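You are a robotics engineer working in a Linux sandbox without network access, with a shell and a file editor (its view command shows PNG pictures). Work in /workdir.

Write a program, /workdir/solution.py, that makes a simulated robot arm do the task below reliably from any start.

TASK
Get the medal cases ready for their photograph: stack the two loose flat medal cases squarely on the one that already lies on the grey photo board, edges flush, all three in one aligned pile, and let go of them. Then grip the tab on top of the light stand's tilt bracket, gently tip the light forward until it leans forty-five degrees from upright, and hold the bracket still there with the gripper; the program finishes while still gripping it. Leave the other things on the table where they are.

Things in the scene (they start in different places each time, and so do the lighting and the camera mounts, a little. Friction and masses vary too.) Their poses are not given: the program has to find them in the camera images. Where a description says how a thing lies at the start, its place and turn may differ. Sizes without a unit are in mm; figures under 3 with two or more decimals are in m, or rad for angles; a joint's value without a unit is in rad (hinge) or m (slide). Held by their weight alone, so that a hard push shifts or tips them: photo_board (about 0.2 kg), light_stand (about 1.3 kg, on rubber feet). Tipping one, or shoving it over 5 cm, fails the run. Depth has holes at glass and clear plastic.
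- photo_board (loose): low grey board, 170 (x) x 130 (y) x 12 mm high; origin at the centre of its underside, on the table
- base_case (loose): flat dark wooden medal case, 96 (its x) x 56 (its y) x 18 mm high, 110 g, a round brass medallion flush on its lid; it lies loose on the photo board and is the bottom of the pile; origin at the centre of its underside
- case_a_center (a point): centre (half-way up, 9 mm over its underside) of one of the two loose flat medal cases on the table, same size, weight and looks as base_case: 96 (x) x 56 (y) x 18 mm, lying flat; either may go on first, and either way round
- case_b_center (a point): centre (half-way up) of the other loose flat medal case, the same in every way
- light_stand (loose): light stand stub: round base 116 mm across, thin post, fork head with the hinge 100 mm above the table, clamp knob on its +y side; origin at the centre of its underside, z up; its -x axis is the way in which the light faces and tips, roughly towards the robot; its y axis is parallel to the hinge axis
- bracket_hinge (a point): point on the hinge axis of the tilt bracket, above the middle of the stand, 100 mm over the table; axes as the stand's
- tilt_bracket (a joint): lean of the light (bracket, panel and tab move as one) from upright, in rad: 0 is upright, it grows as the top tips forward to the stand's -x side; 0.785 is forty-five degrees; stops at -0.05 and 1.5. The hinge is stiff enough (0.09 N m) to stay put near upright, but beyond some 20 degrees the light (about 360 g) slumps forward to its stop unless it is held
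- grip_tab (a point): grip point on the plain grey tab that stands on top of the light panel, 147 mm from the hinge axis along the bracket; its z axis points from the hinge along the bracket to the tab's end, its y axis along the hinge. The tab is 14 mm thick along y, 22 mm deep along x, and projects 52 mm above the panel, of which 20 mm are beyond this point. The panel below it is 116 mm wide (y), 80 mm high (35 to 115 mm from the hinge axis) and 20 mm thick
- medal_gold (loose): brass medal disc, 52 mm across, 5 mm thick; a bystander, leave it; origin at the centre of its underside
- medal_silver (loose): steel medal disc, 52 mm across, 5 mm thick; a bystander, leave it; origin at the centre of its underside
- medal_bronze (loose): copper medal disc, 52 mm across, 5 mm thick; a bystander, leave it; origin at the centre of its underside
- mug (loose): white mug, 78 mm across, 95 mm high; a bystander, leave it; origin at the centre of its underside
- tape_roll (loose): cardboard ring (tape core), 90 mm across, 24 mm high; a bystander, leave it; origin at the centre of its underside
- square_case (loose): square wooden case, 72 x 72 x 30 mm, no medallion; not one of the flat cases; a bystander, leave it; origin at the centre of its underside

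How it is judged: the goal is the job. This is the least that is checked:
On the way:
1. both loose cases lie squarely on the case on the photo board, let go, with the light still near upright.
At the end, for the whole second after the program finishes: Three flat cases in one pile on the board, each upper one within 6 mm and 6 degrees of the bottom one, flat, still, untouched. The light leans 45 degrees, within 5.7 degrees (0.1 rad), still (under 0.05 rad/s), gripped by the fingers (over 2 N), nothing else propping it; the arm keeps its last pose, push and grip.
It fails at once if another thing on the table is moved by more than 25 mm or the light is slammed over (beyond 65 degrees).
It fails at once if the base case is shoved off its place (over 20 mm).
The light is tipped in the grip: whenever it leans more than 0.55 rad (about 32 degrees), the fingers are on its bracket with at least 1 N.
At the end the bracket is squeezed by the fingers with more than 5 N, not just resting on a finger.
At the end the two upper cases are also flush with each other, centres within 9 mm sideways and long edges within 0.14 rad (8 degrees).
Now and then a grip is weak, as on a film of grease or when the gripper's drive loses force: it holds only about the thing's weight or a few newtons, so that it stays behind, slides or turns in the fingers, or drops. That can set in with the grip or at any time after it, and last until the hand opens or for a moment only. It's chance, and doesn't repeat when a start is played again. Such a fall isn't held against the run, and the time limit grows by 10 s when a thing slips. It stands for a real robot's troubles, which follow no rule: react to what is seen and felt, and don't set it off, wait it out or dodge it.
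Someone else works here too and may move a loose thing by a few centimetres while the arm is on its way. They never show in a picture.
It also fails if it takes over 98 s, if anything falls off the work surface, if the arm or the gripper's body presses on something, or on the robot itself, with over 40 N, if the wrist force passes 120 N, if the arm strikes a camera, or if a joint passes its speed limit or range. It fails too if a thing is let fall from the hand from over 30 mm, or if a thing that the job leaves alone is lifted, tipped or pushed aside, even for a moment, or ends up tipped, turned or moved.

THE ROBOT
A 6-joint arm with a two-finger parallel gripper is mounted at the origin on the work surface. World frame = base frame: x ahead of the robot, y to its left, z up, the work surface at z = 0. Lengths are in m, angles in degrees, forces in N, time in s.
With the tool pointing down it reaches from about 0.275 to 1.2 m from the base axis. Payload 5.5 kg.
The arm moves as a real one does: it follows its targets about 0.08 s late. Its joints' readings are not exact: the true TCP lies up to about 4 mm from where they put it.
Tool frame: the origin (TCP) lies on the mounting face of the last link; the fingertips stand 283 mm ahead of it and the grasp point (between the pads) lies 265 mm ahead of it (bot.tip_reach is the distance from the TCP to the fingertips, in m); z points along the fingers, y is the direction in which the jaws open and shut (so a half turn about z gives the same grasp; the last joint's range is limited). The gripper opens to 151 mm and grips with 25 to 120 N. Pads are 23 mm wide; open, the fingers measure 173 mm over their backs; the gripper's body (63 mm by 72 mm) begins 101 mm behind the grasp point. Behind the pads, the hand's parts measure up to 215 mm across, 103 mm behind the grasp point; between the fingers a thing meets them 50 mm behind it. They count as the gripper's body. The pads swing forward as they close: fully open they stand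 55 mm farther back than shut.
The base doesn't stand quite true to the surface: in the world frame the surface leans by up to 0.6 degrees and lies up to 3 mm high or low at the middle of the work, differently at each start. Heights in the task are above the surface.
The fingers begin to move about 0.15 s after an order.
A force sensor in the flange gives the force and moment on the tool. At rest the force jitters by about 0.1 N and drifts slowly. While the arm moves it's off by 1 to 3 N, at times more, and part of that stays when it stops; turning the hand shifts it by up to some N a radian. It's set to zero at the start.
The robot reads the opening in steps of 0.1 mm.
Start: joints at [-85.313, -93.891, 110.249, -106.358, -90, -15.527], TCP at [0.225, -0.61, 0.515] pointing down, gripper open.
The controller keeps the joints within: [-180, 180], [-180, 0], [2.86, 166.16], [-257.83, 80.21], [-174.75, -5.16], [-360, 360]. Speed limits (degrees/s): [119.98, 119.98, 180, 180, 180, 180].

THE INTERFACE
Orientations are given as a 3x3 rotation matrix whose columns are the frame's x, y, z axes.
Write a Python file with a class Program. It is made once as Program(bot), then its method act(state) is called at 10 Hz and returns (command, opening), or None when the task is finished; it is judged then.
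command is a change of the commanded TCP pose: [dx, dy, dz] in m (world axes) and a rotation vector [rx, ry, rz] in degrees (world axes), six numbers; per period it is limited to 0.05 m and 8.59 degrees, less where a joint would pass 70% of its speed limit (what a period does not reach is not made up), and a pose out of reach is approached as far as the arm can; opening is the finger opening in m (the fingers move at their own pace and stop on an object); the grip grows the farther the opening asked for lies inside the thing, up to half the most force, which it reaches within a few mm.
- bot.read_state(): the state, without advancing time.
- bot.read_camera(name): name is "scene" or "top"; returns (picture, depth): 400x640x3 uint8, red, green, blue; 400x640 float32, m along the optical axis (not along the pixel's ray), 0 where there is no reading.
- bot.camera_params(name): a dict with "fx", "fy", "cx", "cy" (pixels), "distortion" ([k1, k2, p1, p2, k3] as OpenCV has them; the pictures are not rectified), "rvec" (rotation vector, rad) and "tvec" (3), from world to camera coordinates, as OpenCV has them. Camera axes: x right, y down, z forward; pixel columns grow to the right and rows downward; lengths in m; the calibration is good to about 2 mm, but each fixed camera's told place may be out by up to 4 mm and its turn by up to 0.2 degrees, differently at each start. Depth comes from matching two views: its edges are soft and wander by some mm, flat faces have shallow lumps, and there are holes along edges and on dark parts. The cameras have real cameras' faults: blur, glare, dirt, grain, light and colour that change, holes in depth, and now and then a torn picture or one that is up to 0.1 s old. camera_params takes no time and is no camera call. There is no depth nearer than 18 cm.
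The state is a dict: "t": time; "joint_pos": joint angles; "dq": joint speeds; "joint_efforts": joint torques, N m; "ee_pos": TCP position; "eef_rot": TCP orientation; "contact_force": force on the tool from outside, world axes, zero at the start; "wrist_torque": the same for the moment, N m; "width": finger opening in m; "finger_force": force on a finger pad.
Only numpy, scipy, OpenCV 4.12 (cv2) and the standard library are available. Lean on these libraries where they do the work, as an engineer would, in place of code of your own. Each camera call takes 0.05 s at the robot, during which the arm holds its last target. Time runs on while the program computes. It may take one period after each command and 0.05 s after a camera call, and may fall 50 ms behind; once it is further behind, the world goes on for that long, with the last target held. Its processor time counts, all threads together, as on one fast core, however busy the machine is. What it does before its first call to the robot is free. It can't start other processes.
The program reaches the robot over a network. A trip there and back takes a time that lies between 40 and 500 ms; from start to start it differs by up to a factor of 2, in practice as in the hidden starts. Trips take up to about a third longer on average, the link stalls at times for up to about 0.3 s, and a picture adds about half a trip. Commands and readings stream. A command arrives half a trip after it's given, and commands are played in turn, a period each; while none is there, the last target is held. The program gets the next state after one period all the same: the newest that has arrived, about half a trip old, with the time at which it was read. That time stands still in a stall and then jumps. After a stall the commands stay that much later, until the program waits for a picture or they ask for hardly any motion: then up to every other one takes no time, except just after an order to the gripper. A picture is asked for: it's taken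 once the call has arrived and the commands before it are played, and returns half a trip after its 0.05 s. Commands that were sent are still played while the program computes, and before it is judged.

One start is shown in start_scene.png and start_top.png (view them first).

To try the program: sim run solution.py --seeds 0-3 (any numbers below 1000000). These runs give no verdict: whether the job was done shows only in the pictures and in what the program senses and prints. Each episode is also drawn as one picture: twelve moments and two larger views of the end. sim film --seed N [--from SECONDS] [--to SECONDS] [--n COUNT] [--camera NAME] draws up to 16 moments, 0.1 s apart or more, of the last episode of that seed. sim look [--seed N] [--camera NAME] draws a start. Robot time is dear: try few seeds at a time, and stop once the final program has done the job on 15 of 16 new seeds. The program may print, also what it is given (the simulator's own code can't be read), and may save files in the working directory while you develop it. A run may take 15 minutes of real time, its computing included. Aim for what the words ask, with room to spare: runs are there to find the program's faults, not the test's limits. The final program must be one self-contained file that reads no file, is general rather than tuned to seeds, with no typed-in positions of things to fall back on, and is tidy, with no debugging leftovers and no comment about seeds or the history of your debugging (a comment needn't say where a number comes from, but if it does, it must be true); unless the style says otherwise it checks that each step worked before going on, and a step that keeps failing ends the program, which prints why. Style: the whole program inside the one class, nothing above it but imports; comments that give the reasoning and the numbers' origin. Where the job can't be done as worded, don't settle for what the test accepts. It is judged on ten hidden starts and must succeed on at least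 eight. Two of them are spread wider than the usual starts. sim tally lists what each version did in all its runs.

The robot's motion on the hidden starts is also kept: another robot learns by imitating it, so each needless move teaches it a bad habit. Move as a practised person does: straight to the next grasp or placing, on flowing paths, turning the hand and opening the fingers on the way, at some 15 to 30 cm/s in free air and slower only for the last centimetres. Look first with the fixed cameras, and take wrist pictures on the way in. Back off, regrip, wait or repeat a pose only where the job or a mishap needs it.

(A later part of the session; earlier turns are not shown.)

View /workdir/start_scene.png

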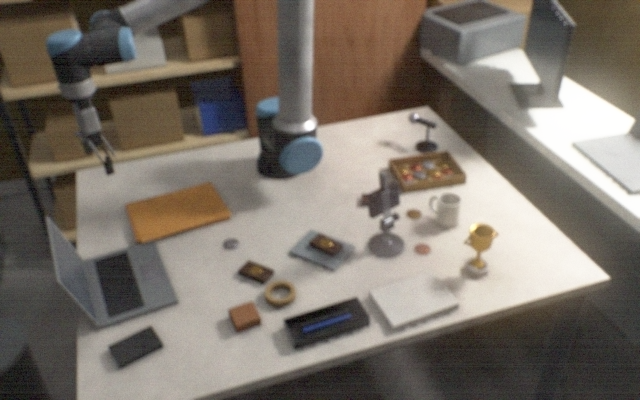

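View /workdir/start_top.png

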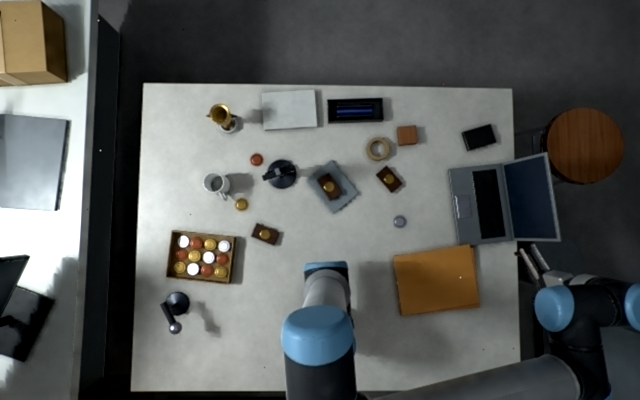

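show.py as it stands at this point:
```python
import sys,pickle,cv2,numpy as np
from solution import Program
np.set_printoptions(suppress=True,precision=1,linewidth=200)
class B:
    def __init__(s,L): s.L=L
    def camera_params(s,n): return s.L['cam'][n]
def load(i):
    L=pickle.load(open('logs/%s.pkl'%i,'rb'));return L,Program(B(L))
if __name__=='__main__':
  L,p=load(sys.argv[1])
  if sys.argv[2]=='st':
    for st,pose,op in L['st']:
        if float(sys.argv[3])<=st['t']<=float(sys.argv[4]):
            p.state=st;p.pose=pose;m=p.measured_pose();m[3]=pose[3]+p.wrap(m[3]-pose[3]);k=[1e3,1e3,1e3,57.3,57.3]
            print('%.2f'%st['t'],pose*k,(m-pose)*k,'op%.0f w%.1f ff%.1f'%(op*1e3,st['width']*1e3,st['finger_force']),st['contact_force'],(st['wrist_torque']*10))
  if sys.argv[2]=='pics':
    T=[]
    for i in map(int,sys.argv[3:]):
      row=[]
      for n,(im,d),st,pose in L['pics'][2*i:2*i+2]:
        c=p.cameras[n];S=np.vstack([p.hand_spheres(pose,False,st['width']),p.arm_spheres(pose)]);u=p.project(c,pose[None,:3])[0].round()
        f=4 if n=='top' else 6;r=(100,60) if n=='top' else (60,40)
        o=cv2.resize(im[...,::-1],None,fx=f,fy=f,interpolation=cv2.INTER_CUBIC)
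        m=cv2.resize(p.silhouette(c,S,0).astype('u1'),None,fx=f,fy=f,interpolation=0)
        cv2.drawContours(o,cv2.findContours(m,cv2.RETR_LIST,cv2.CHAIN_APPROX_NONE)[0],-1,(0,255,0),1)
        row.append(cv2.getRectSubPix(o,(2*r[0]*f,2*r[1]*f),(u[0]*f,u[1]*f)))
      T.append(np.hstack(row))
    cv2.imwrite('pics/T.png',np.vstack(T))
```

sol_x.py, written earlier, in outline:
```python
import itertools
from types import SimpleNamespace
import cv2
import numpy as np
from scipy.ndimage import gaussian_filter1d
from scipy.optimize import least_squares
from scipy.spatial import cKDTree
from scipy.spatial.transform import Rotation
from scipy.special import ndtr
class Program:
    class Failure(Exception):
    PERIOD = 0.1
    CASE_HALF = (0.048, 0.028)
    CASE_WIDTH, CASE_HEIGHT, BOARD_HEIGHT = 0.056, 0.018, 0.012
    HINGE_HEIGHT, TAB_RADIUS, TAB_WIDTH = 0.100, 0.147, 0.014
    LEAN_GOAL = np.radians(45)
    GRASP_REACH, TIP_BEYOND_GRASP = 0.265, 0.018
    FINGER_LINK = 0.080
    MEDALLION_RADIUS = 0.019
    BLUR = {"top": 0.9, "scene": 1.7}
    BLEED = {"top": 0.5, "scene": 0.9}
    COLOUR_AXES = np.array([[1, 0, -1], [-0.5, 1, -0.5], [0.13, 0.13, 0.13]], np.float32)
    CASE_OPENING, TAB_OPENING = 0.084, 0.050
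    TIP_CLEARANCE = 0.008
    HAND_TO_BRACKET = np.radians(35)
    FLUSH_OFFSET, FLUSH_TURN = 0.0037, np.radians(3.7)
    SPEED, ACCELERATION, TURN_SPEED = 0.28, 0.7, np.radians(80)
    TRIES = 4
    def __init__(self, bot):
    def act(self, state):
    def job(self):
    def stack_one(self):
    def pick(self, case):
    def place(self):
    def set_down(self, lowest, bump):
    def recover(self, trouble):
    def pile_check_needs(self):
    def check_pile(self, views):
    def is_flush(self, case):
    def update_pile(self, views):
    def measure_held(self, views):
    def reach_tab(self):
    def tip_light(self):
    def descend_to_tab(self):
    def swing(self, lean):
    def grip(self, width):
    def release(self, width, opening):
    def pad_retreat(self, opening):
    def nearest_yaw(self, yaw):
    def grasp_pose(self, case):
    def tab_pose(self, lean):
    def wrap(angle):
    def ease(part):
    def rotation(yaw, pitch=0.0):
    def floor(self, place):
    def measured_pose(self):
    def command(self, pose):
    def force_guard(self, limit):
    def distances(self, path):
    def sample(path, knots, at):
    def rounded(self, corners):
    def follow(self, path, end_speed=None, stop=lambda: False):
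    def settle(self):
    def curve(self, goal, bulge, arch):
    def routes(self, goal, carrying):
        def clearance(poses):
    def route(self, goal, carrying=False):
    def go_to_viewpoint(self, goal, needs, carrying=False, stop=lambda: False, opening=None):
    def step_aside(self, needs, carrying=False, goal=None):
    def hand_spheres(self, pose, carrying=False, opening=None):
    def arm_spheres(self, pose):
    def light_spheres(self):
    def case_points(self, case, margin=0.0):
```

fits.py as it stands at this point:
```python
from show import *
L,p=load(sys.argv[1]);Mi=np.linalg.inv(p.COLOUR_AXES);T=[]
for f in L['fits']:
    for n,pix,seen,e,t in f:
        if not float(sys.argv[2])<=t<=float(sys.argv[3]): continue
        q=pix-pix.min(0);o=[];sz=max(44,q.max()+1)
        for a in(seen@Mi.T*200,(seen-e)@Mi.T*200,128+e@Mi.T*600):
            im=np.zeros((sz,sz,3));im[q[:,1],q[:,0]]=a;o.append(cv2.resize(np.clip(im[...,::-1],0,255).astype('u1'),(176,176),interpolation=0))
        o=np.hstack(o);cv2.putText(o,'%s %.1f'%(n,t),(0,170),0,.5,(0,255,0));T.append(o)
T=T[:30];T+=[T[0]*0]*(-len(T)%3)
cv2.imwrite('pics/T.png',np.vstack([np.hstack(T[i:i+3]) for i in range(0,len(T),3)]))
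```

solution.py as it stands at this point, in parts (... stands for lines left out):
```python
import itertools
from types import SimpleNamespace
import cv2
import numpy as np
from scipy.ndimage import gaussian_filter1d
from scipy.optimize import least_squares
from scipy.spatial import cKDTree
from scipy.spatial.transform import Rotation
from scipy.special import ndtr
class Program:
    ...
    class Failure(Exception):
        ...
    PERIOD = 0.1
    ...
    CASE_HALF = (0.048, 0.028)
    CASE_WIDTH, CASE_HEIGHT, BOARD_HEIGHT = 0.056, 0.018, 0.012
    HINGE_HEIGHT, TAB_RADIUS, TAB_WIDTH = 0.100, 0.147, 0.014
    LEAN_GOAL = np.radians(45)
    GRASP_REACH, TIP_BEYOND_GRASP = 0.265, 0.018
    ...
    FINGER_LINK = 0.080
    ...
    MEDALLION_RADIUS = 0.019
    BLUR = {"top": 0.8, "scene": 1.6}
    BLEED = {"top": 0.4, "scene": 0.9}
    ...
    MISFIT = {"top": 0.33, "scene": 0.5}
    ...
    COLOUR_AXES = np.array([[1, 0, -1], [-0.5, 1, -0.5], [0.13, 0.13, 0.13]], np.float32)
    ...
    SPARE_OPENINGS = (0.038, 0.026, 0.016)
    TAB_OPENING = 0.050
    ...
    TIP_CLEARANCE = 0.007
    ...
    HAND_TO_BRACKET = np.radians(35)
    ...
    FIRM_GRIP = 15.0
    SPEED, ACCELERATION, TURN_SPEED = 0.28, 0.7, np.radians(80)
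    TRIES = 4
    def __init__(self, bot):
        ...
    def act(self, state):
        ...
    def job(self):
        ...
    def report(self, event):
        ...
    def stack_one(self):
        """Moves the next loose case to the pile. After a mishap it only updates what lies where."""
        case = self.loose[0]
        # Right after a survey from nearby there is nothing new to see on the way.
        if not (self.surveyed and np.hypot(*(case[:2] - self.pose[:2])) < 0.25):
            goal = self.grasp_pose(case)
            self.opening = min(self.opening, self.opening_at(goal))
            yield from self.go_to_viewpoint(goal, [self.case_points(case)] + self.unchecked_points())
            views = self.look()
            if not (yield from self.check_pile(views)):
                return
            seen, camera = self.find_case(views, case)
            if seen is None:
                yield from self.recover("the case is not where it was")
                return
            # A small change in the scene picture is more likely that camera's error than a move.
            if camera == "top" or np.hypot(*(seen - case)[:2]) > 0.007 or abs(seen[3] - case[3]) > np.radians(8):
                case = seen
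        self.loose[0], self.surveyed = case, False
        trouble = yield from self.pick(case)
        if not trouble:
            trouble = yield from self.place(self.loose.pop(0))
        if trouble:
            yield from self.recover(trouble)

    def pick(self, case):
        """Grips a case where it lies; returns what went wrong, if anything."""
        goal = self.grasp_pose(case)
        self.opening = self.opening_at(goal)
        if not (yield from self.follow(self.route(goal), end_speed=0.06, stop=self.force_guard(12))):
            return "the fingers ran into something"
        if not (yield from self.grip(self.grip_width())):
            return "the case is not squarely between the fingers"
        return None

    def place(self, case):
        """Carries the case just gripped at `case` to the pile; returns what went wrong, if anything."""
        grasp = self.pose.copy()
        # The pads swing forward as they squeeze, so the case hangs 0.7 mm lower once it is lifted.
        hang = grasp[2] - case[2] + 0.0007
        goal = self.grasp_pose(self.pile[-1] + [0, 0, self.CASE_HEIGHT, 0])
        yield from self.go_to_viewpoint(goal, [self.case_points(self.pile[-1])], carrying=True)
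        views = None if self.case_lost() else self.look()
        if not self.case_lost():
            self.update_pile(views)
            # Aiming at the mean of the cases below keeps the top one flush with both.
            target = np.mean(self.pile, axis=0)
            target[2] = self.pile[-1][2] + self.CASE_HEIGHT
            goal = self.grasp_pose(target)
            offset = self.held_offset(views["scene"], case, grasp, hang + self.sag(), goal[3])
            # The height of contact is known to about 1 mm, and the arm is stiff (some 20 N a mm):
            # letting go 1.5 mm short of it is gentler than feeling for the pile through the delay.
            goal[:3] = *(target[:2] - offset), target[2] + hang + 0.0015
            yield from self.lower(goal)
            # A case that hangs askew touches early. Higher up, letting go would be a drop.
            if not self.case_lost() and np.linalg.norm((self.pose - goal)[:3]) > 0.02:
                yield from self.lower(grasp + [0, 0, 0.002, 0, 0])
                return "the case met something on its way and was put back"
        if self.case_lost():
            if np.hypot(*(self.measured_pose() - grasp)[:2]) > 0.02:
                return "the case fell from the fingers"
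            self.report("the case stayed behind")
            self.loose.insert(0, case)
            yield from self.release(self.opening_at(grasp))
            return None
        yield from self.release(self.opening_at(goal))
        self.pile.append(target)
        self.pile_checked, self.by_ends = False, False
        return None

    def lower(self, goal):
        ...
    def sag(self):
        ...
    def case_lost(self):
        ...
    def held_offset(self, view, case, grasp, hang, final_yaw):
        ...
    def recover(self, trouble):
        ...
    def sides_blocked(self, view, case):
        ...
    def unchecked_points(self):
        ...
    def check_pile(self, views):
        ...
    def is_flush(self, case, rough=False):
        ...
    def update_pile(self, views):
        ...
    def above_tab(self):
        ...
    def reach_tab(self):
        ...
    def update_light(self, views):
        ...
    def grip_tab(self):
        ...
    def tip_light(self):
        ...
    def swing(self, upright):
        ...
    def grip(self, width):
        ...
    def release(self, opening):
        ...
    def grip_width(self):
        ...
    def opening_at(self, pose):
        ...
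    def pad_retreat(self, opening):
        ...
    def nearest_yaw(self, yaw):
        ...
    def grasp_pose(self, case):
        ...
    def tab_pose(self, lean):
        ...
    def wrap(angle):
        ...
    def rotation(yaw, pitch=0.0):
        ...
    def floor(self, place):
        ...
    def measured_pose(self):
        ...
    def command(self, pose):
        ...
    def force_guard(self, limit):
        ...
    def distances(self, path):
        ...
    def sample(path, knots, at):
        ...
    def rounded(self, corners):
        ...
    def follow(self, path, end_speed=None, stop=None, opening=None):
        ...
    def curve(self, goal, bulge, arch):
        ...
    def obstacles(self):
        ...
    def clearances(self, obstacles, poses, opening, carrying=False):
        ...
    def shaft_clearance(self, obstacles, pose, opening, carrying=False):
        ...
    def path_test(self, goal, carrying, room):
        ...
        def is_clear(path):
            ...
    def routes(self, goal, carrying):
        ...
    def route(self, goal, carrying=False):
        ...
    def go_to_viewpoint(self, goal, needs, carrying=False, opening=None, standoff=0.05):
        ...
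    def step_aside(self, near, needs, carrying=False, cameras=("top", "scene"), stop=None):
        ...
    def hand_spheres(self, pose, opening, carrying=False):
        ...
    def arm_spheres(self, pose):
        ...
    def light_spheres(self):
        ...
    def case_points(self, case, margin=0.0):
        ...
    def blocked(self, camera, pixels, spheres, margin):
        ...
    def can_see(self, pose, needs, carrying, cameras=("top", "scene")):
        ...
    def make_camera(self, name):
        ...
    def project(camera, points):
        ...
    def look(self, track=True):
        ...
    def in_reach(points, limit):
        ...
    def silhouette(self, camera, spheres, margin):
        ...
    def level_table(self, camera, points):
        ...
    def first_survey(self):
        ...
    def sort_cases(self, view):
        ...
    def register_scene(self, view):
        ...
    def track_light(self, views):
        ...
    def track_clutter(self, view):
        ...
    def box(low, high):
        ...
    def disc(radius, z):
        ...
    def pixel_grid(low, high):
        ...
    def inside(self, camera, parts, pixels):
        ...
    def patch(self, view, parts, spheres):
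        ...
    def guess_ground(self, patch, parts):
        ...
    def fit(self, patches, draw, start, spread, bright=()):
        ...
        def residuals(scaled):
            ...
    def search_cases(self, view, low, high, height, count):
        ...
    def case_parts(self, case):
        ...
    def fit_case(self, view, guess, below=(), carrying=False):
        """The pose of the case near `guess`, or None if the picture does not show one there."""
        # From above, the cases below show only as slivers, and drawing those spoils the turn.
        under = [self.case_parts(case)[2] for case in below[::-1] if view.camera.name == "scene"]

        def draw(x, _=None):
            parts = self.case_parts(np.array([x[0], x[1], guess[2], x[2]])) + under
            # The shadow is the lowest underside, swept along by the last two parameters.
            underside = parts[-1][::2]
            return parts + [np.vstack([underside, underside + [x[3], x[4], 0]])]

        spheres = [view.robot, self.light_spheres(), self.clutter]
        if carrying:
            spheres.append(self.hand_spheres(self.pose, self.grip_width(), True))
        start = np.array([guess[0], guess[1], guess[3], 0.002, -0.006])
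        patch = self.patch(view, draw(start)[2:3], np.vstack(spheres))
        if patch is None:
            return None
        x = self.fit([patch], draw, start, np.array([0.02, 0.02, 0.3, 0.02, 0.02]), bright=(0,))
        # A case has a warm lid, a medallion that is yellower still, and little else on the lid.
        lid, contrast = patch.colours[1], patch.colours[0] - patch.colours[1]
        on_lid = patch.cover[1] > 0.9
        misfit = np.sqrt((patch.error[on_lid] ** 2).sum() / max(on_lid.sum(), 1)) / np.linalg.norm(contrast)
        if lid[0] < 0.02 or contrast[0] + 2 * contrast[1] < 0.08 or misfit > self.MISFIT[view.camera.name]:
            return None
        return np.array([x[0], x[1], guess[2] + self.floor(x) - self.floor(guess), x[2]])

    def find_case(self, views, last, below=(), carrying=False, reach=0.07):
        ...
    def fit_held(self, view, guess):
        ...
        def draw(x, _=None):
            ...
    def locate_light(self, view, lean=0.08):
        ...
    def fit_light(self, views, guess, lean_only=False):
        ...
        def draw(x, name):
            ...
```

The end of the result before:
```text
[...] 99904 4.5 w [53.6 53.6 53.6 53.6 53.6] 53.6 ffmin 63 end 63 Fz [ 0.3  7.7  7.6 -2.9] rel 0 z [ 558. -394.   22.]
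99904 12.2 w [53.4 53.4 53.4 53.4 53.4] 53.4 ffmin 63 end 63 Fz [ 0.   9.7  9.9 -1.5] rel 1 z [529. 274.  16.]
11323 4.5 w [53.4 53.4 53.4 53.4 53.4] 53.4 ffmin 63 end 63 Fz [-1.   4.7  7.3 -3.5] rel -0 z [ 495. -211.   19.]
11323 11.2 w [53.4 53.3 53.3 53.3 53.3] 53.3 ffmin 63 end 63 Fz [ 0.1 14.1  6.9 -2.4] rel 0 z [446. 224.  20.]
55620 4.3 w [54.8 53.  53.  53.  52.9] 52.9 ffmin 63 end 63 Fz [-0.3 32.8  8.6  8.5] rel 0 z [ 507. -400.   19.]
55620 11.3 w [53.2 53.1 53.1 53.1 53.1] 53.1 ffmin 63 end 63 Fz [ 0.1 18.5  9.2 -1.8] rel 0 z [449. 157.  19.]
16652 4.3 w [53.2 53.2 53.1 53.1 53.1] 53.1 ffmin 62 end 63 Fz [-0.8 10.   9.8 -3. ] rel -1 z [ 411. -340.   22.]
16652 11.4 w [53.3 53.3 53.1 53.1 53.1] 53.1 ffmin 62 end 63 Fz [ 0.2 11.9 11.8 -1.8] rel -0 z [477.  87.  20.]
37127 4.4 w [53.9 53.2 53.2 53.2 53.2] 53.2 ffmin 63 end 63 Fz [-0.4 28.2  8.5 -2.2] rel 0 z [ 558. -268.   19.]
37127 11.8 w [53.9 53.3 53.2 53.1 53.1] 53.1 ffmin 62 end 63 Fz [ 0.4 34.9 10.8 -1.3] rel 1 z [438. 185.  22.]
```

```bash
cd /workdir && sim --help; sim run --help; ls -t pics | head -5
```

```text
usage: sim [-h] {run,look,film,tally} ...

positional arguments:
  {run,look,film,tally}

options:
  -h, --help            show this help message and exit
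usage: sim run [-h] [--seeds SEEDS] [--film] program

positional arguments:
  program

options:
  -h, --help     show this help message and exit
  --seeds SEEDS
  --film
film_51_35.png
film_51_34.png
film_51_33.png
film_51_32.png
film_51_31.png
```

View /workdir/pics/film_51_31.png

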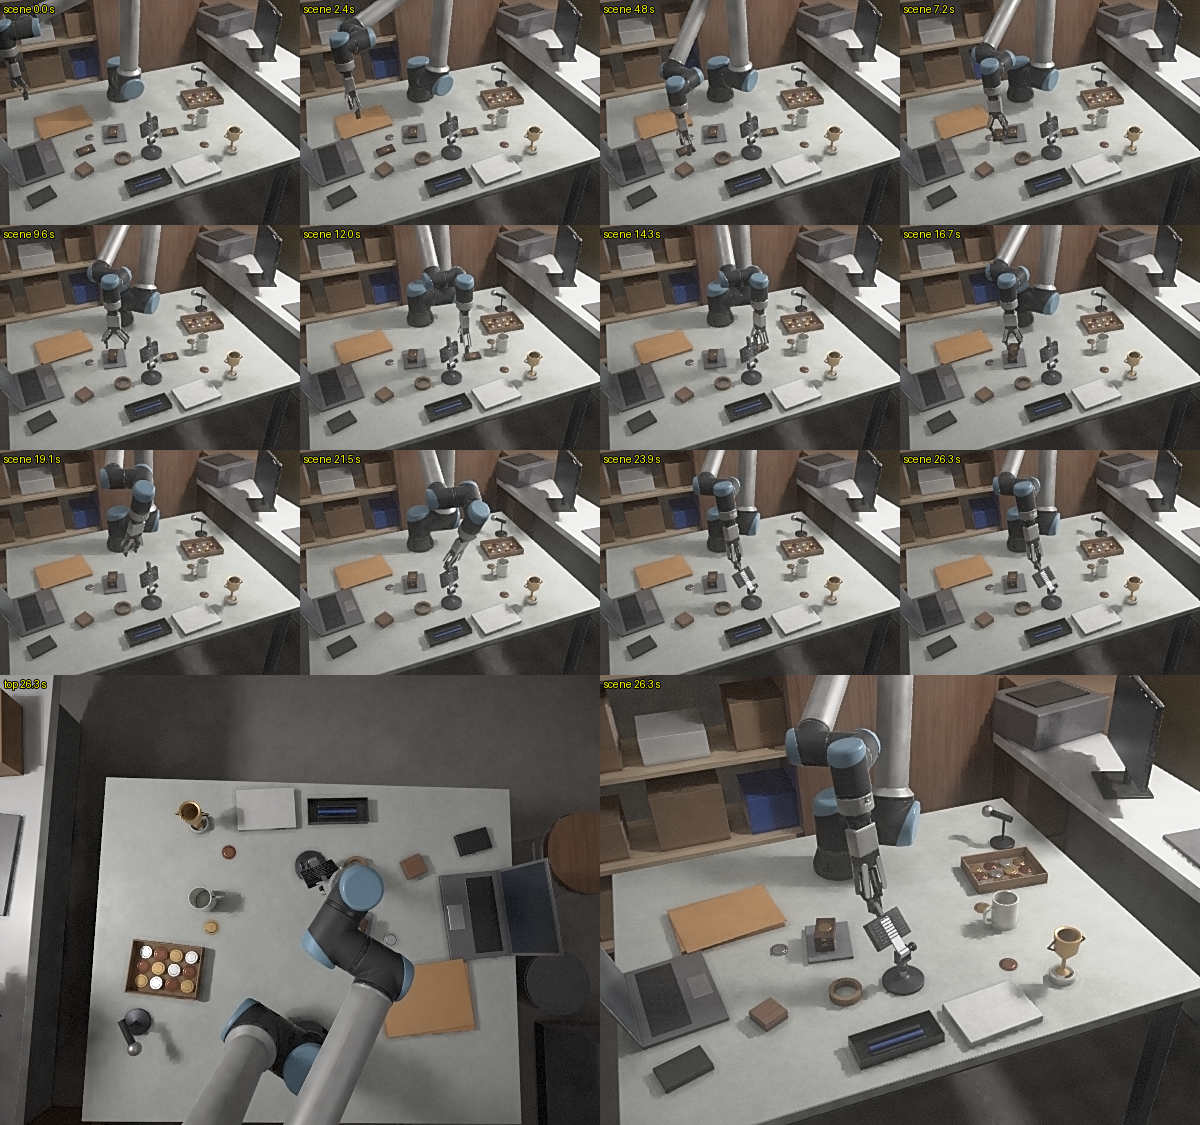

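```bash
cd /workdir && cat > inj_tail.py <<'E'

_Dbg=Program
class Program(_Dbg):
    def __init__(s,bot):
        _Dbg.__init__(s,bot);s.n=0;s.done=False;s.weak=False;s.carry=0
    def first_survey(s):
        _Dbg.first_survey(s)
        if 'light' in FAULT: s.light[:3]+=[.02,-.022,.1]
        if 'pile' in FAULT: s.pile[0]+=[-.02,.02,0,.15]
        if 'ends' in FAULT: s.by_ends=True
    def grip_tab(s):
        if 'miss' in FAULT and not s.done:
            s.done=True;s.light[:2]-=s.rotation(s.light[2])[:2,0]*.03
        return (yield from _Dbg.grip_tab(s))
    def place(s,c):
        s.carry+=1;s.g=s.pose.copy()
        return (yield from _Dbg.place(s,c))
    def act(s,st):
        if 'weak' in FAULT and s.light is not None:
            if s.light[3]>.45 and s.n==0: s.weak=True;s.n=1
            if s.opening>.02: s.weak=False
            if s.weak: st=dict(st,finger_force=5.)
        r=_Dbg.act(s,st)
        for k,(c,d) in {'drop1':(1,.08),'drop2':(2,.06),'drop3':(2,.22)}.items():
          if k in FAULT and r and s.carry==c and s.n<4 and np.hypot(*(s.pose-s.g)[:2])>d:
            s.n+=1;r=(r[0],.06)
        return r
E
t(){ (echo "FAULT='$1'"; cat solution.py dbg_tail.py inj_tail.py) > inj.py; echo "== $1"; sim run inj.py --seeds $2 | grep -v -e drawn -e '^1 run'; }
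t "light weak" 29; t "pile miss" 30; t ends 34; t drop1 28;  t drop2 32; t drop3 34
```

```text
== light weak
seed 29: ran (30.72 s, 1.96 s of it while the program computed)
  peaks (forces smoothed over 0.04 s; joint_speed as a share of its limit): {'wrist_N': 15.54, 'joint_speed': 0.31}
  printed:
    4.0 s: the light has been moved
    25.1 s: the grip on the tab is weak; gripping again
    LOG | 99904 | vp55 | vp104 | held [-2.8  1.7] | vp59 | FLUSH [-1.3  2.1] 1.9 | vp93 | held [0.6 0.5] | vp0 | FLUSH(scene) [-0.5  1.7] 2.6 | lean -
    end 28.9 bias [-0.53 -2.22] ff 61 swing F [6.  2.7 8.2] light [654.7  20.9  -1.9  45. ]
== pile miss
seed 30: ran (28.27 s, 2.12 s of it while the program computed)
  peaks (forces smoothed over 0.04 s; joint_speed as a share of its limit): {'wrist_N': 14.67, 'joint_speed': 0.41}
  printed:
    7.1 s: the pile has been moved
    20.7 s: the tab is not between the fingers
    22.0 s: the light has been moved
    LOG | 92314 | vp82 | vp99 | held [0.6 2.5] | vp114 | FLUSH(scene) [ 0.3 -1.5] -1.8 | vp117 | held [ 4.  -1.2] | vp0 | FLUSH(scene) [ 0.9 -1.5] -1.2 | lean -
    end 26.6 bias [-2.74 -2.22] ff 60 swing F [ 4.8  2.2 10. ] light [669.4  30.5  -2.9  45. ]
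== ends
seed 34: ran (23.96 s, 1.16 s of it while the program computed)
  peaks (forces smoothed over 0.04 s; joint_speed as a share of its limit): {'wrist_N': 17.08, 'joint_speed': 0.47}
  printed:
    LOG | 55620 | vp95 | vp105 | held [2.5 1.5] | vp58 | FLUSH [-1.2 -0.3] 0.9 | vp89 | held [ 1.1 -0.9] | vp0 | FLUSH(scene) [ 2.  -0.1] -0.1 | lean 44.7
    end 22.2 bias [-2.12 -0.02] ff 60 swing F [4.9 2.7 6.4] light [541.9 -10.4 -19.2  45. ]
== drop1
seed 28: ran (31.12 s, 2.48 s of it while the program computed)
  peaks (forces smoothed over 0.04 s; joint_speed as a share of its limit): {'wrist_N': 15.86, 'joint_speed': 0.41}
  printed:
    7.5 s: the case fell from the fingers; looking again
    LOG | 15005 | vp68 | vp103 | vp93 | held [-3.2  8. ] | vp58 | FLUSH [-0.7 -0.5] -0.5 | vp80 | held [ 1.1 -0.6] | vp0 | FLUSH(scene) [0.8 0.2] 2.4 | lean 44.3
    end 29.2 bias [-1.55 -6.32] ff 60 swing F [ 2.9  5.2 12.2] light [590.2  52.4 -12.5  45. ]
== drop2
seed 32: ran (29.43 s, 1.91 s of it while the program computed)
  peaks (forces smoothed over 0.04 s; joint_speed as a share of its limit): {'wrist_N': 14.87, 'joint_speed': 0.31}
  printed:
    14.0 s: the case fell from the fingers; looking again
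    LOG | 11323 | vp68 | vp100 | held [5.8 4.5] | vp109 | FLUSH [ 0.3 -0.9] 1.5 | vp172 | held [0.8 3.9] | FLUSH [ 0.6 -1. ] -0.2 | vp189 | held [-1.7 -0.2] | vp13 | FLUSH [ 1.5 -1.4] -0.4 | lean 44.0
    end 27.5 bias [-1.64 -7.71] ff 60 swing F [2.8 4.5 5.1] light [598.2  29.2  10.3  45. ]
== drop3
seed 34: ran (33.64 s, 1.85 s of it while the program computed)
  peaks (forces smoothed over 0.04 s; joint_speed as a share of its limit): {'wrist_N': 18.14, 'joint_speed': 0.36}
  printed:
    13.3 s: the case fell from the fingers; looking again
    17.4 s: the case is not squarely between the fingers; looking again
    LOG | 55620 | vp55 | vp103 | held [-0.9  0. ] | vp52 | FLUSH [-0.8 -0. ] -0.4 | vp89 | FLUSH [-0.4  0.3] 0.0 | FLUSH [-1.   0.3] -0.1 | vp86 | held [ 2.1 -1.6] | vp0 | FLUSH(scene) [-0.6  0.5] 2.4 | lean 44.5
    end 31.9 bias [-1.74 -0.57] ff 60 swing F [4.2 3.  6. ] light [541.9 -10.4 -19.2  45. ]
```

```bash
cd /workdir && ls -t pics | head -3; python show.py 55620 st 12.5 19.5
```

```bash
cd /workdir && sim film --seed 34 --from 12.8 --to 20.5 --n 12 --camera scene
```

```text
film_57_34.png
film_56_32.png
film_55_28.png
12.55 [410.7 -64.9  97.4  -4.8   0. ] [-0.  66.5 -2.8  0.4 -0. ] op48 w55.0 ff21.1 [-0.6  0.8 -0.2] [-0.3  0.1 -0.1]
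12.65 [412.3 -87.2  97.7  -4.9   0. ] [-2.3 62.1 -1.6  0.3 -0. ] op48 w55.0 ff21.1 [ 0.1  0.1 -1.3] [-0.2  0.  -0.2]
12.75 [ 414.  -103.1   97.7   -4.9    0. ] [-3.6 51.4 -0.7  0.2  0. ] op48 w55.0 ff21.1 [-1.  -0.2 -1.1] [-0.6  0.1 -0.2]
12.85 [ 415.3 -112.5   97.6   -5.     0. ] [-3.6 36.4  0.   0.1 -0. ] op48 w59.9 ff0.0 [ 1.4 -1.   0.9] [-1.2  0.1 -0.1]
12.95 [ 415.8 -115.8   97.6   -5.     0. ] [-2.5 20.6  0.2  0.  -0. ] op48 w60.0 ff0.0 [ 1.5 -0.1 -0.3] [-1.4 -0.1 -0.2]
13.05 [ 415.8 -115.8   97.6   -5.     0. ] [-1.   8.   0.1 -0.  -0. ] op94 w60.0 ff0.0 [-0.1 -0.9  0.5] [-1.2  0.  -0.3]
13.45 [ 415.8 -115.8   97.6   -5.     0. ] [ 0. -0.  0. -0.  0.] op94 w48.0 ff0.0 [ 0.8  0.1 -0.1] [-0.3  0.2 -0.2]
13.55 [ 415.8 -115.8   97.6   -5.     0. ] [ 0. -0. -0. -0.  0.] op94 w48.0 ff0.0 [ 0.8  0.1 -0.2] [-0.2  0.  -0.2]
13.65 [ 414.5 -113.4   99.5   -5.     0. ] [ 1.4 -2.4 -1.9 -0.  -0. ] op94 w59.7 ff0.0 [0.7 0.1 0. ] [-0.1 -0.  -0.1]
13.75 [ 410.4 -106.4  104.8   -5.     0. ] [ 5.4 -9.4 -7.3  0.   0. ] op94 w75.6 ff0.0 [ 0.8  0.1 -0.1] [-0.2 -0.3 -0.2]
13.85 [403.  -93.6 111.6  -5.    0. ] [ 12.  -20.9 -13.   -0.    0. ] op94 w91.6 ff0.0 [ 1.4 -0.8 -0.2] [-0.8 -0.5 -0.2]
13.95 [392.  -74.5 117.4  -5.    0. ] [ 20.3 -35.2 -15.2  -0.    0. ] op94 w94.0 ff0.0 [ 1.3 -1.1 -0.6] [-1.2 -0.8 -0.3]
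14.05 [378.7 -51.5 121.7  -5.    0. ] [ 27.9 -48.3 -13.4  -0.    0. ] op94 w94.0 ff0.0 [ 1.3  0.5 -1.4] [-1.5 -0.8 -0.3]
14.15 [365.3 -28.2 124.4  -5.    0. ] [ 32.2 -55.6  -9.7  -0.    0. ] op94 w94.0 ff0.0 [ 1.6 -0.4 -0.2] [-1.2 -0.8 -0.3]
14.25 [351.9  -5.  126.   -5.    0. ] [ 33.6 -57.8  -6.3  -0.   -0. ] op94 w94.0 ff0.0 [ 0.2 -2.1 -0.3] [-0.5 -0.6 -0.3]
14.35 [340.5  14.7 126.9  -5.    0. ] [ 31.7 -54.4  -3.6  -0.   -0. ] op94 w94.0 ff0.0 [ 1.2 -0.9 -0.2] [ 0.  -0.2 -0.4]
14.45 [332.3  28.8 127.1  -5.    0. ] [ 26.4 -45.2  -1.8  -0.   -0. ] op94 w94.0 ff0.0 [ 1.1 -1.  -1. ] [ 0.3  0.  -0.2]
14.55 [327.5  37.2 127.2  -5.    0. ] [ 18.8 -32.2  -0.7  -0.   -0. ] op94 w94.0 ff0.0 [ 0.1 -1.8  0. ] [ 0.7  0.5 -0.3]
14.66 [325.8  40.1 127.3  -5.    0. ] [ 10.  -17.1  -0.2   0.   -0. ] op94 w94.0 ff0.0 [1.2 1.2 0.5] [ 2.   1.2 -0.3]
14.75 [327.6  37.7 127.2  -5.1   0. ] [ 2.4 -4.7  0.   0.2 -0. ] op94 w94.0 ff0.0 [ 0.1 -0.1 -0.4] [ 1.   0.6 -0.4]
15.46 [332.9  30.6 127.   -5.6   0. ] [-7.1  9.6  0.3  0.7  0. ] op94 w94.0 ff0.0 [ 1.1 -0.9 -0. ] [-0.2 -0.1 -0.5]
15.56 [341.7  18.8 126.2  -6.6   0. ] [-15.6  21.    1.    1.7  -0. ] op94 w94.0 ff0.0 [ 0.6 -0.4 -0.2] [ 0.5  0.6 -0.3]
15.66 [353.9   2.4 124.3  -8.2   0. ] [-25.7  34.6   2.8   3.   -0. ] op94 w94.0 ff0.0 [ 0.2  0.5 -0.4] [ 1.4  1.3 -0.1]
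15.76 [368.5 -17.3 120.1 -10.    0. ] [-35.   47.2   6.8   4.3  -0. ] op94 w94.0 ff0.0 [-0.4  0.  -0.6] [ 1.6  1.3 -0.1]
15.86 [383.1 -36.9 113.3 -11.6   0. ] [-40.8  55.1  12.9   4.9  -0. ] op94 w94.0 ff0.0 [ 0.5  1.  -0.1] [ 1.7  1.3 -0.1]
15.96 [397.1 -55.7 102.6 -12.7   0. ] [-42.6  57.7  21.6   4.4  -0. ] op94 w94.0 ff0.0 [0.6 1.1 0.2] [ 1.1  1.1 -0.1]
16.06 [409.  -71.8  86.6 -13.    0. ] [-40.1  54.4  33.4   3.   -0. ] op94 w94.0 ff0.0 [-0.3 -0.5  1.3] [-0.1 -0.  -0.1]
16.16 [415.7 -80.8  68.9 -13.    0. ] [-32.3  43.8  44.    1.5  -0. ] op94 w94.0 ff0.0 [-0.1 -0.7  1.6] [-0.4 -0.3 -0.1]
16.26 [417.7 -83.5  54.4 -13.    0. ] [-20.4  27.9  47.7   0.5  -0. ] op94 w94.0 ff0.0 [ 1.7 -0.5  0.1] [-1.2 -0.6  0. ]
16.35 [418.1 -84.   45.5 -13.    0. ] [-10.   13.9  42.6   0.1  -0. ] op94 w94.0 ff0.0 [ 1.3 -1.3 -1.3] [-2.7 -1.9 -0.1]
16.45 [418.1 -84.   39.8 -13.    0. ] [-3.2  4.4 30.9 -0.  -0. ] op94 w94.0 ff0.0 [ 2.1 -1.3 -0.9] [-2.7 -1.9 -0.2]
16.57 [418.2 -84.1  34.3 -13.    0. ] [-0.7  0.8 19.7 -0.   0. ] op94 w94.0 ff0.0 [ 1.6 -0.9 -0.2] [-0.9 -0.4 -0.2]
16.66 [418.2 -84.1  31.3 -13.    0. ] [-0.3  0.2 14.4 -0.   0. ] op94 w94.0 ff0.0 [ 1.1 -0.4 -0.1] [-0.3  0.1 -0.1]
16.77 [418.2 -84.1  31.3 -13.    0. ] [-0.1  0.1  7.9 -0.   0. ] op48 w94.0 ff0.0 [ 1.  -0.1  0.4] [-0.1 -0.2 -0.3]
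16.86 [418.2 -84.1  31.3 -13.    0. ] [-0.1  0.1  3.2 -0.   0. ] op48 w94.0 ff0.0 [ 1.2  0.  -0.5] [ 0.  -0.  -0.1]
16.96 [418.2 -84.1  31.3 -13.    0. ] [-0.1  0.1  0.3 -0.   0. ] op48 w94.0 ff0.0 [ 0.8 -0.1 -0.1] [-0.1  0.  -0. ]
17.05 [418.2 -84.1  31.3 -13.    0. ] [-0.1  0.  -0.1 -0.   0. ] op48 w92.5 ff0.0 [ 1.2 -0.4  0.1] [-0.2 -0.2 -0.2]
17.16 [418.2 -84.1  31.3 -13.    0. ] [ 0. -0. -0. -0.  0.] op48 w75.7 ff0.0 [ 1.1 -0.6  0.1] [-0.2 -0.3 -0.1]
17.26 [418.2 -84.1  31.3 -13.    0. ] [ 0.  0. -0.  0.  0.] op48 w59.7 ff0.0 [ 1.2 -0.4 -0.1] [-0.2 -0.3 -0.2]
17.36 [418.2 -84.1  31.3 -13.    0. ] [ 0. -0.  0.  0. -0.] op94 w48.1 ff0.0 [ 0.9 -0.2  0. ] [-0.2 -0.2 -0.2]
17.40 [418.2 -84.1  31.3 -13.    0. ] [ 0. -0.  0.  0. -0.] op94 w48.0 ff0.0 [ 0.8 -0.5  0.3] [-0.1 -0.1 -0.2]
17.56 [418.2 -84.1  31.3 -13.    0. ] [ 0. -0.  0. -0. -0.] op94 w48.0 ff0.0 [ 0.8 -0.4  0.2] [-0.  -0.1 -0.1]
17.66 [418.2 -84.1  31.3 -13.    0. ] [ 0.  0.  0. -0. -0.] op94 w50.6 ff0.0 [ 0.7 -0.4  0.4] [-0.1  0.  -0.2]
17.76 [418.2 -84.1  34.5 -13.    0. ] [ 0.   0.  -3.2  0.  -0. ] op94 w66.3 ff0.0 [ 0.8 -0.4  0.1] [-0.  -0.  -0.1]
17.86 [418.1 -84.1  43.8 -13.    0. ] [  0.1   0.  -12.4  -0.    0. ] op94 w82.3 ff0.0 [ 0.9 -0.2  0.5] [-0.1  0.  -0.2]
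17.96 [417.2 -84.6  59.2 -13.    0. ] [  0.9   0.6 -27.6  -0.    0. ] op94 w93.9 ff0.0 [ 1.1 -0.7 -0.7] [-0.1 -0.1 -0.1]
18.06 [411.4 -88.   79.7 -13.    0. ] [  6.5   4.  -45.   -0.    0. ] op94 w94.0 ff0.0 [ 1.1  0.  -2.4] [-0.   0.  -0.2]
18.16 [397.6 -95.9  99.3 -13.    0. ] [ 20.1  11.9 -55.8  -0.    0. ] op94 w94.0 ff0.0 [ 1.1 -0.1 -2.8] [-0.  -0.1 -0.1]
18.26 [ 378.4 -107.1  113.2  -13.     0. ] [ 38.2  22.2 -54.9   0.    0. ] op94 w94.0 ff0.0 [ 1.9  0.1 -0.8] [ 0.9 -1.7 -0.3]
18.36 [ 356.9 -119.5  121.6  -13.     0. ] [ 54.2  31.1 -43.6   0.    0. ] op94 w94.0 ff0.0 [ 4.2  0.5 -0.7] [ 1.5 -3.3 -0.1]
18.46 [ 338.4 -130.1  125.4  -13.     0. ] [ 60.   34.1 -28.    0.   -0. ] op94 w94.0 ff0.0 [2.  0.6 1.4] [ 1.2 -2.6 -0.3]
18.56 [ 325.  -137.9  126.7  -13.     0. ] [ 54.9  31.  -14.8   0.   -0. ] op94 w94.0 ff0.0 [1.  0.4 0.4] [ 0.5 -1.  -0.3]
18.67 [ 317.  -142.5  127.1  -13.     0. ] [40.5 22.7 -5.8  0.  -0. ] op94 w94.0 ff0.0 [ 1.6 -0.7  1.2] [-0.5  0.9 -0.2]
18.75 [ 314.2 -144.1  127.3  -13.     0. ] [27.7 15.5 -2.4  0.  -0. ] op94 w94.0 ff0.0 [ 0.1 -0.3  0.5] [-1.2  2.3 -0.1]
18.86 [ 315.5 -143.3  127.2  -12.1    0. ] [11.2  6.1 -0.6 -0.9 -0. ] op134 w94.0 ff0.0 [-1.2 -0.6 -1. ] [-1.3  2.  -0.1]
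```

```text
picture: /workdir/pics/part_0_34.png
```

View /workdir/pics/part_0_34.png

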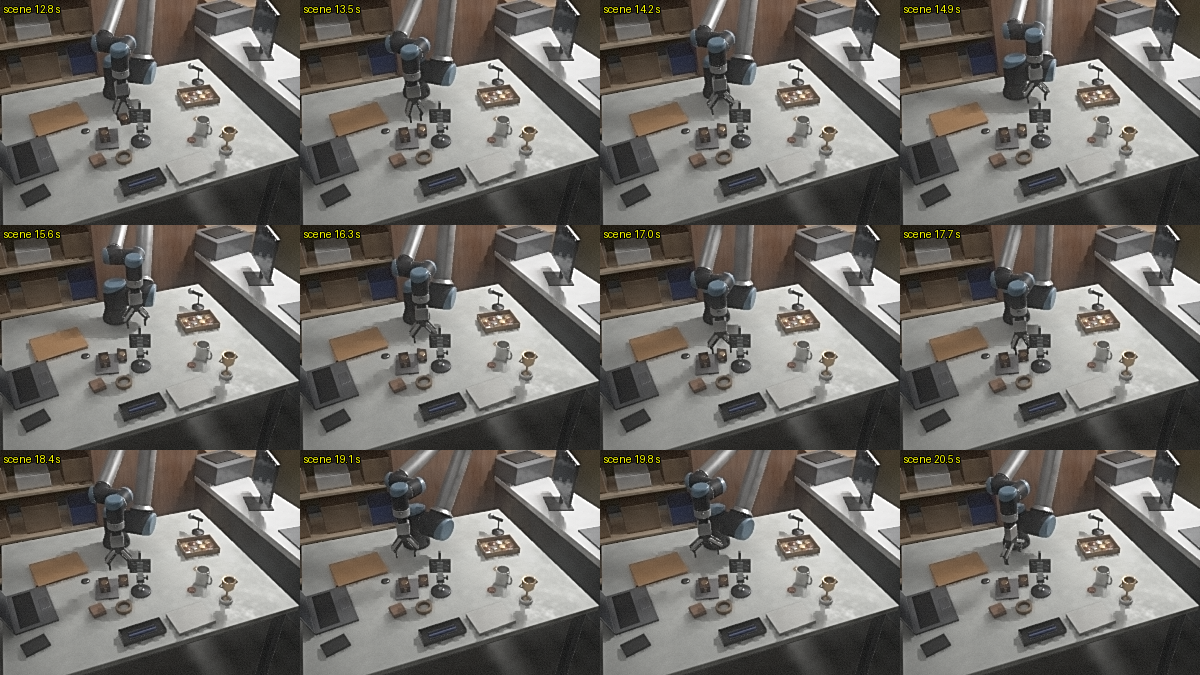

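```bash
cd /workdir && cat > r8.py <<'E'
import glob,pickle,numpy as np
from solution import Program
np.set_printoptions(suppress=True,precision=0,linewidth=200)
class B:
    def __init__(s,L): s.L=L;s.i=0
    def camera_params(s,n): return s.L['cam'][n]
    def read_camera(s,n): r=s.L['pics'][s.i%2][1];s.i+=1;return r
    def read_state(s): return s.L['st'][0][0]
seen=set()
for f in glob.glob('logs*/*.pkl'):
    k=f.split('/')[1]
    if k in seen: continue
    seen.add(k)
    try:
        L=pickle.load(open(f,'rb'));p=Program(B(L));p.state=L['st'][0][0];p.pose=p.measured_pose();p.first_survey()
    except Exception as e: print(f,'ERR',e);continue
    v=p.look(track=False)['top'];o=[];ob=p.obstacles()
    for c in p.loose+p.pile:
        g=p.grasp_pose(c);a=[p.shaft_clearance(ob,g,w) for w in(.094,.072)]
        p.by_ends=True;a.append(p.shaft_clearance(ob,p.grasp_pose(c),.122));p.by_ends=False
        loc=(v.points[v.valid]-c[:3])@p.rotation(c[3]);m=(abs(loc[:,0])<.016)&(abs(loc[:,1])>.038)&(abs(loc[:,1])<.2)&(loc[:,2]>-.008)
        d=np.sort(abs(loc[m,1]));o.append('%s %s side %d'%(np.array(a)*1e3,'BLK' if p.sides_blocked(v,c) else '',d[8]*1e3 if len(d)>8 else 999))
    print(k,*o,sep=' | ')
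E
python r8.py
```

```text
24264.pkl | [267. 274. 259.]  side 126 | [ 87.  97. 108.]  side 999 | [54. 62. 79.]  side 999
48913.pkl | [245. 245. 203.]  side 190 | [124. 129. 113.]  side 999 | [102. 102.  59.]  side 999
34385.pkl | [211. 221. 254.]  side 83 | [53. 55. 34.]  side 999 | [138. 145. 138.]  side 999
34166.pkl | [310. 320. 321.]  side 190 | [61. 72. 96.]  side 162 | [79. 81. 62.]  side 999
93325.pkl | [122. 130. 139.]  side 137 | [ 81.  91. 126.]  side 116 | [104. 104.  56.]  side 999
79897.pkl | [250. 256. 222.]  side 999 | [56. 59. 46.]  side 999 | [233. 245. 266.]  side 999
25064.pkl | [269. 273. 231.]  side 999 | [74. 74. 22.]  side 157 | [175. 175. 132.]  side 999
11211.pkl | [228. 235. 224.]  side 191 | [134. 144. 169.]  side 999 | [151. 162. 184.]  side 999
11323.pkl | [139. 144. 139.]  side 91 | [103. 112. 117.]  side 145 | [82. 86. 73.]  side 999
16652.pkl | [324. 330. 285.]  side 145 | [ 94. 106. 132.]  side 999 | [267. 273. 261.]  side 999
92314.pkl | [291. 299. 272.]  side 187 | [90. 90. 46.]  side 999 | [201. 208. 205.]  side 999
25597.pkl | [259. 262. 238.]  side 999 | [82. 87. 67.]  side 999 | [189. 195. 180.]  side 999
74078.pkl | [212. 223. 244.]  side 121 | [90. 93. 87.]  side 167 | [103. 103.  71.]  side 171
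85136.pkl | [252. 261. 271.]  side 147 | [47. 47. -3.]  side 999 | [119. 119.  76.]  side 999
37127.pkl | [255. 255. 208.]  side 999 | [115. 123. 116.]  side 999 | [148. 148.  97.]  side 999
18698.pkl | [344. 344. 303.]  side 103 | [143. 153. 172.]  side 999 | [284. 284. 247.]  side 999
99904.pkl | [223. 234. 269.]  side 91 | [32. 42. 91.]  side 121 | [87. 90. 84.]  side 999
logs/71679.pkl ERR the light and the three cases are not all to be seen
85682.pkl | [267. 275. 279.]  side 148 | [38. 47. 48.]  side 101 | [38. 48. 72.]  side 157
80946.pkl | [277. 277. 226.]  side 999 | [16. 26. 76.]  side 108 | [115. 115.  75.]  side 999
15005.pkl | [288. 294. 255.]  side 999 | [62. 73. 96.]  side 157 | [29. 36. 51.]  side 999
7797.pkl | [321. 321. 270.]  side 999 | [10. 12. 44.]  side 128 | [91. 93. 70.]  side 999
14484.pkl | [157. 168. 194.]  side 87 | [ 5. 18. 38.]  side 89 | [62. 62. 30.]  side 999
26876.pkl | [306. 306. 255.]  side 125 | [56. 63. 52.]  side 999 | [108. 118. 140.]  side 999
25170.pkl | [290. 297. 286.]  side 999 | [71. 81. 88.]  side 169 | [109. 120. 147.]  side 155
55620.pkl | [216. 227. 261.]  side 93 | [88. 91. 84.]  side 999 | [ 70.  79. 101.]  side 999
71686.pkl | [300. 309. 295.]  side 999 | [159. 159. 120.]  side 999 | [160. 164. 152.]  side 999
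89585.pkl | [340. 340. 297.]  side 999 | [-15.  -5.  32.]  side 73 | [95. 98. 84.]  side 999
96929.pkl | [208. 217. 220.]  side 191 | [ 80.  89. 125.]  side 182 | [122. 122.  75.]  side 185
40727.pkl | [233. 243. 253.]  side 107 | [133. 144. 157.]  side 165 | [132. 136. 126.]  side 999
43690.pkl | [225. 225. 173.]  side 152 | [71. 71. 37.]  side 999 | [150. 150. 118.]  side 999
99615.pkl | [175. 175. 126.]  side 192 | [113. 113.  83.]  side 76 | [149. 149. 105.]  side 999
89066.pkl | [275. 284. 289.]  side 155 | [43. 52. 26.]  side 999 | [137. 137.  89.]  side 999
74167.pkl | [375. 382. 371.]  side 183 | [88. 90. 60.]  side 108 | [176. 183. 189.]  side 999
902.pkl | [354. 354. 302.]  side 120 | [145. 145.  92.]  side 999 | [271. 271. 221.]  side 999
88128.pkl | [294. 300. 268.]  side 93 | [ 0.  8. 66.]  side 85 | [161. 164. 145.]  side 999
```

```bash
cd /workdir && cat > e2.py <<'E'
exec(open('ed.py').read())
R('''        case = self.loose[0]
        # Right after''','''        case = self.loose[0]
        self.choose_grip(case)
        # Right after''')
R('''                case = seen
        self.loose[0]''','''                case = seen
                self.choose_grip(case)
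        self.loose[0]''')
R('''    def pick(self, case):''','''    def choose_grip(self, case):
        """Changes to a grip by the ends if a tall thing crowds the sides, at the case or at the pile."""
        if self.by_ends:
            return
        obstacles, rooms = self.obstacles(), []
        for by_ends in (False, True):
            self.by_ends = by_ends
            opening = self.grip_width() + self.SPARE_OPENINGS[1]
            rooms.append(min(self.shaft_clearance(obstacles, self.grasp_pose(place), opening)
                             for place in (case, self.pile[-1])))
        self.by_ends = bool(rooms[0] < min(0.008, rooms[1] - 0.01))

    def pick(self, case):''')
R('''        yield from self.release(self.opening_at(goal))
''','''        yield from self.release(self.opening_at(goal))
        if self.by_ends:
            # The next opening is narrower than the case is long, so the fingers rise clear first.
            yield from self.follow(self.rounded([self.pose, self.pose + [0, 0, 0.03, 0, 0]]))
''')
W()
E
python e2.py; cat > r9.py <<'E'
exec(open('r8.py').read().split('seen=set()')[0])
import cv2
np.set_printoptions(precision=3)
L=pickle.load(open('logs/71679.pkl','rb'));print([(n,round(st['t'],2)) for n,_,st,_ in L['pics']])
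p=Program(B(L));p.state=L['st'][0][0];p.pose=p.measured_pose()
v=p.look(track=False);p.light=p.locate_light(v['top']);print(p.light);p.track_clutter(v['top'])
for g in p.search_cases(v['top'],(0.1,-.7),(.95,.7),.024,6): print(g,p.fit_case(v['top'],g))
print(p.sort_cases(v['top']),p.pile,p.loose)
cv2.imwrite('pics/T.png',np.hstack([L['pics'][i][1][0][...,::-1] for i in (0,2)]))
E
python r9.py
```

View /workdir/pics/T.png

```text
[('top', 0.12), ('scene', 0.29), ('top', 0.76), ('scene', 0.92), ('top', 3.71), ('scene', 4.07), ('top', 6.83), ('scene', 7.0), ('top', 10.72), ('scene', 10.88), ('top', 15.72), ('scene', 15.9), ('top', 20.03), ('scene', 20.22), ('top', 24.84), ('scene', 25.01)]
[0.622 0.045 0.513 0.08 ]
[ 0.488 -0.352  0.026  2.199] [ 0.486 -0.353  0.026  2.33 ]
[ 0.42  -0.176  0.025  2.827] [ 0.42  -0.174  0.025  2.687]
[ 0.632 -0.364  0.026  2.199] None
[0.36  0.288 0.023 0.942] None
[ 0.732 -0.6    0.026  1.885] None
[0.804 0.424 0.023 0.942] None
False [] []
```

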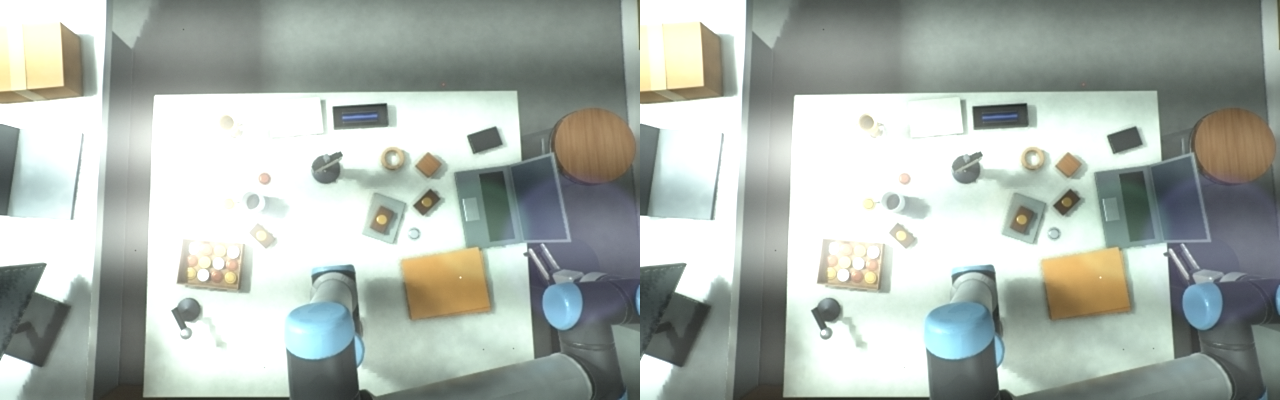

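```bash
cd /workdir && sed 's/^        if lid\[0\] < 0.02 or/        self.q=(lid[0],contrast[0]+2*contrast[1],misfit,contrast[2],*contrast[:2],lid[2],patch.colours[-3][2])\n&/' solution.py > sol_x.py && cat > r10.py <<'E'
exec(open('r8.py').read().split('seen=set()')[0].replace('from solution','from sol_x'))
np.set_printoptions(precision=3)
seen=set();T=[];F=[]
for f in glob.glob('logs*/*.pkl'):
    k=f.split('/')[1]
    if k in seen: continue
    seen.add(k)
    L=pickle.load(open(f,'rb'));p=Program(B(L));p.state=L['st'][0][0];p.pose=p.measured_pose()
    v=p.look(track=False);p.light=p.locate_light(v['top']);p.track_clutter(v['top']);t=v['top']
    for i,g in enumerate(p.search_cases(t,(0.1,-.7),(.95,.7),.024,6)):
        p.q=None;c=p.fit_case(t,g)
        import cv2
        lid=np.zeros((400,640),np.uint8);cv2.fillConvexPoly(lid,cv2.convexHull(np.round(p.project(t.camera,p.case_points(g,-.012))).astype(np.int32)),1)
        h=t.height[(lid>0)&t.valid]
        if p.q: (F if c is None else T).append([int(k[:-4]),i,*g[:2],np.median(h),len(h),*p.q])
T=np.array(T);F=np.array(F);print(len(T),len(F))
for j in (6,7): print(T[np.argsort(T[:,j])[:5]]);print()
print(T[np.argsort(-T[:,8])[:4]]);print(T[np.argsort(T[:,5])[:3]]);print('F')
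print(F[np.argsort(F[:,8])[:16]])
E
python r10.py
```

```text
139 39
[[40727.        5.        0.412     0.364     0.001   172.        0.025     0.735     0.181    -0.067     0.423     0.156     0.386     0.39 ]
 [11323.        5.        0.6       0.252     0.004   190.        0.05      0.185     0.226    -0.15      0.334    -0.075     0.369     0.377]
 [93325.        1.        0.484    -0.216     0.014   142.        0.056     0.345     0.131     0.121     0.26      0.042     0.028     0.359]
 [25597.        5.        0.68      0.292     0.005   174.        0.064     0.203     0.235    -0.287     0.362    -0.079     0.418     0.467]
 [25064.        5.        0.608     0.284     0.003   186.        0.065     0.239     0.22     -0.274     0.406    -0.084     0.409     0.456]]

[[11323.        5.        0.6       0.252     0.004   190.        0.05      0.185     0.226    -0.15      0.334    -0.075     0.369     0.377]
 [25597.        5.        0.68      0.292     0.005   174.        0.064     0.203     0.235    -0.287     0.362    -0.079     0.418     0.467]
 [43690.        5.        0.644     0.28      0.003   179.        0.073     0.223     0.223    -0.236     0.4      -0.089     0.416     0.46 ]
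 [34166.        5.        0.64      0.248     0.003   173.        0.084     0.237     0.22     -0.191     0.381    -0.072     0.45      0.497]
 [25064.        5.        0.608     0.284     0.003   186.        0.065     0.239     0.22     -0.274     0.406    -0.084     0.409     0.456]]

[[99615.        5.        0.46      0.36      0.004   189.        0.092     0.535     0.257    -0.018     0.391     0.072     0.279     0.34 ]
 [93325.        5.        0.472     0.316     0.004   188.        0.093     0.452     0.252    -0.073     0.363     0.045     0.338     0.348]
 [79897.        5.        0.384     0.272     0.003   191.        0.082     0.537     0.238    -0.053     0.435     0.051     0.325     0.34 ]
 [11211.        5.        0.448     0.412     0.004   185.        0.163     0.706     0.236     0.031     0.586     0.06      0.294     0.382]]
[[93325.        1.        0.484    -0.216     0.014   142.        0.056     0.345     0.131     0.121     0.26      0.042     0.028     0.359]
 [11211.        0.        0.592    -0.336     0.017   152.        0.166     0.395     0.126     0.165     0.312     0.041     0.042     0.301]
 [34166.        1.        0.44     -0.312     0.016   156.        0.081     0.352     0.128     0.122     0.298     0.027     0.06      0.353]]
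F
[[25064.        3.        0.692    -0.22      0.03    175.        0.301     0.134     0.505    -0.014     0.155    -0.01      0.188     0.355]
 [25597.        3.        0.648    -0.376     0.028   171.        0.232     0.065     0.514    -0.005     0.098    -0.017     0.142     0.294]
 [71679.        3.        0.36      0.288     0.018   180.        0.077     0.089     0.525     0.039     0.037     0.026     0.336     0.389]
 [89066.        3.        0.624    -0.36      0.029   172.        0.263     0.108     0.526     0.002     0.128    -0.01      0.167     0.369]
 [85136.        3.        0.716    -0.284     0.03    173.        0.204     0.063     0.527    -0.006     0.093    -0.015     0.16      0.3  ]
 [96929.        3.        0.632    -0.392     0.029   185.        0.275     0.114     0.527    -0.004     0.113     0.        0.204     0.348]
 [26876.        3.        0.672    -0.28      0.03    174.        0.36      0.129     0.533     0.011     0.14     -0.005     0.208     0.393]
 [79897.        3.        0.688    -0.292     0.029   168.        0.213     0.067     0.54     -0.007     0.101    -0.017     0.165     0.322]
 [16652.        3.        0.616    -0.352     0.03    183.        0.329     0.104     0.542    -0.        0.142    -0.019     0.168     0.338]
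 [37127.        3.        0.58     -0.372     0.029   186.        0.285     0.099     0.543    -0.009     0.118    -0.009     0.16      0.297]
 [43690.        3.        0.68     -0.272     0.03    163.        0.251     0.086     0.544    -0.004     0.107    -0.01      0.173     0.296]
 [25170.        3.        0.704    -0.364     0.029   169.        0.297     0.089     0.545    -0.009     0.106    -0.009     0.174     0.327]
 [ 7797.        3.        0.696    -0.204     0.03    180.        0.355     0.118     0.546    -0.        0.133    -0.008     0.174     0.341]
 [99904.        3.        0.596    -0.26      0.027   194.        0.323     0.111     0.55     -0.007     0.124    -0.006     0.156     0.316]
 [88128.        4.        0.596    -0.4       0.029   178.        0.314     0.138     0.55      0.003     0.17     -0.016     0.176     0.375]
 [14484.        3.        0.568    -0.348     0.026   187.        0.204     0.087     0.556    -0.011     0.103    -0.008     0.151     0.308]]
```

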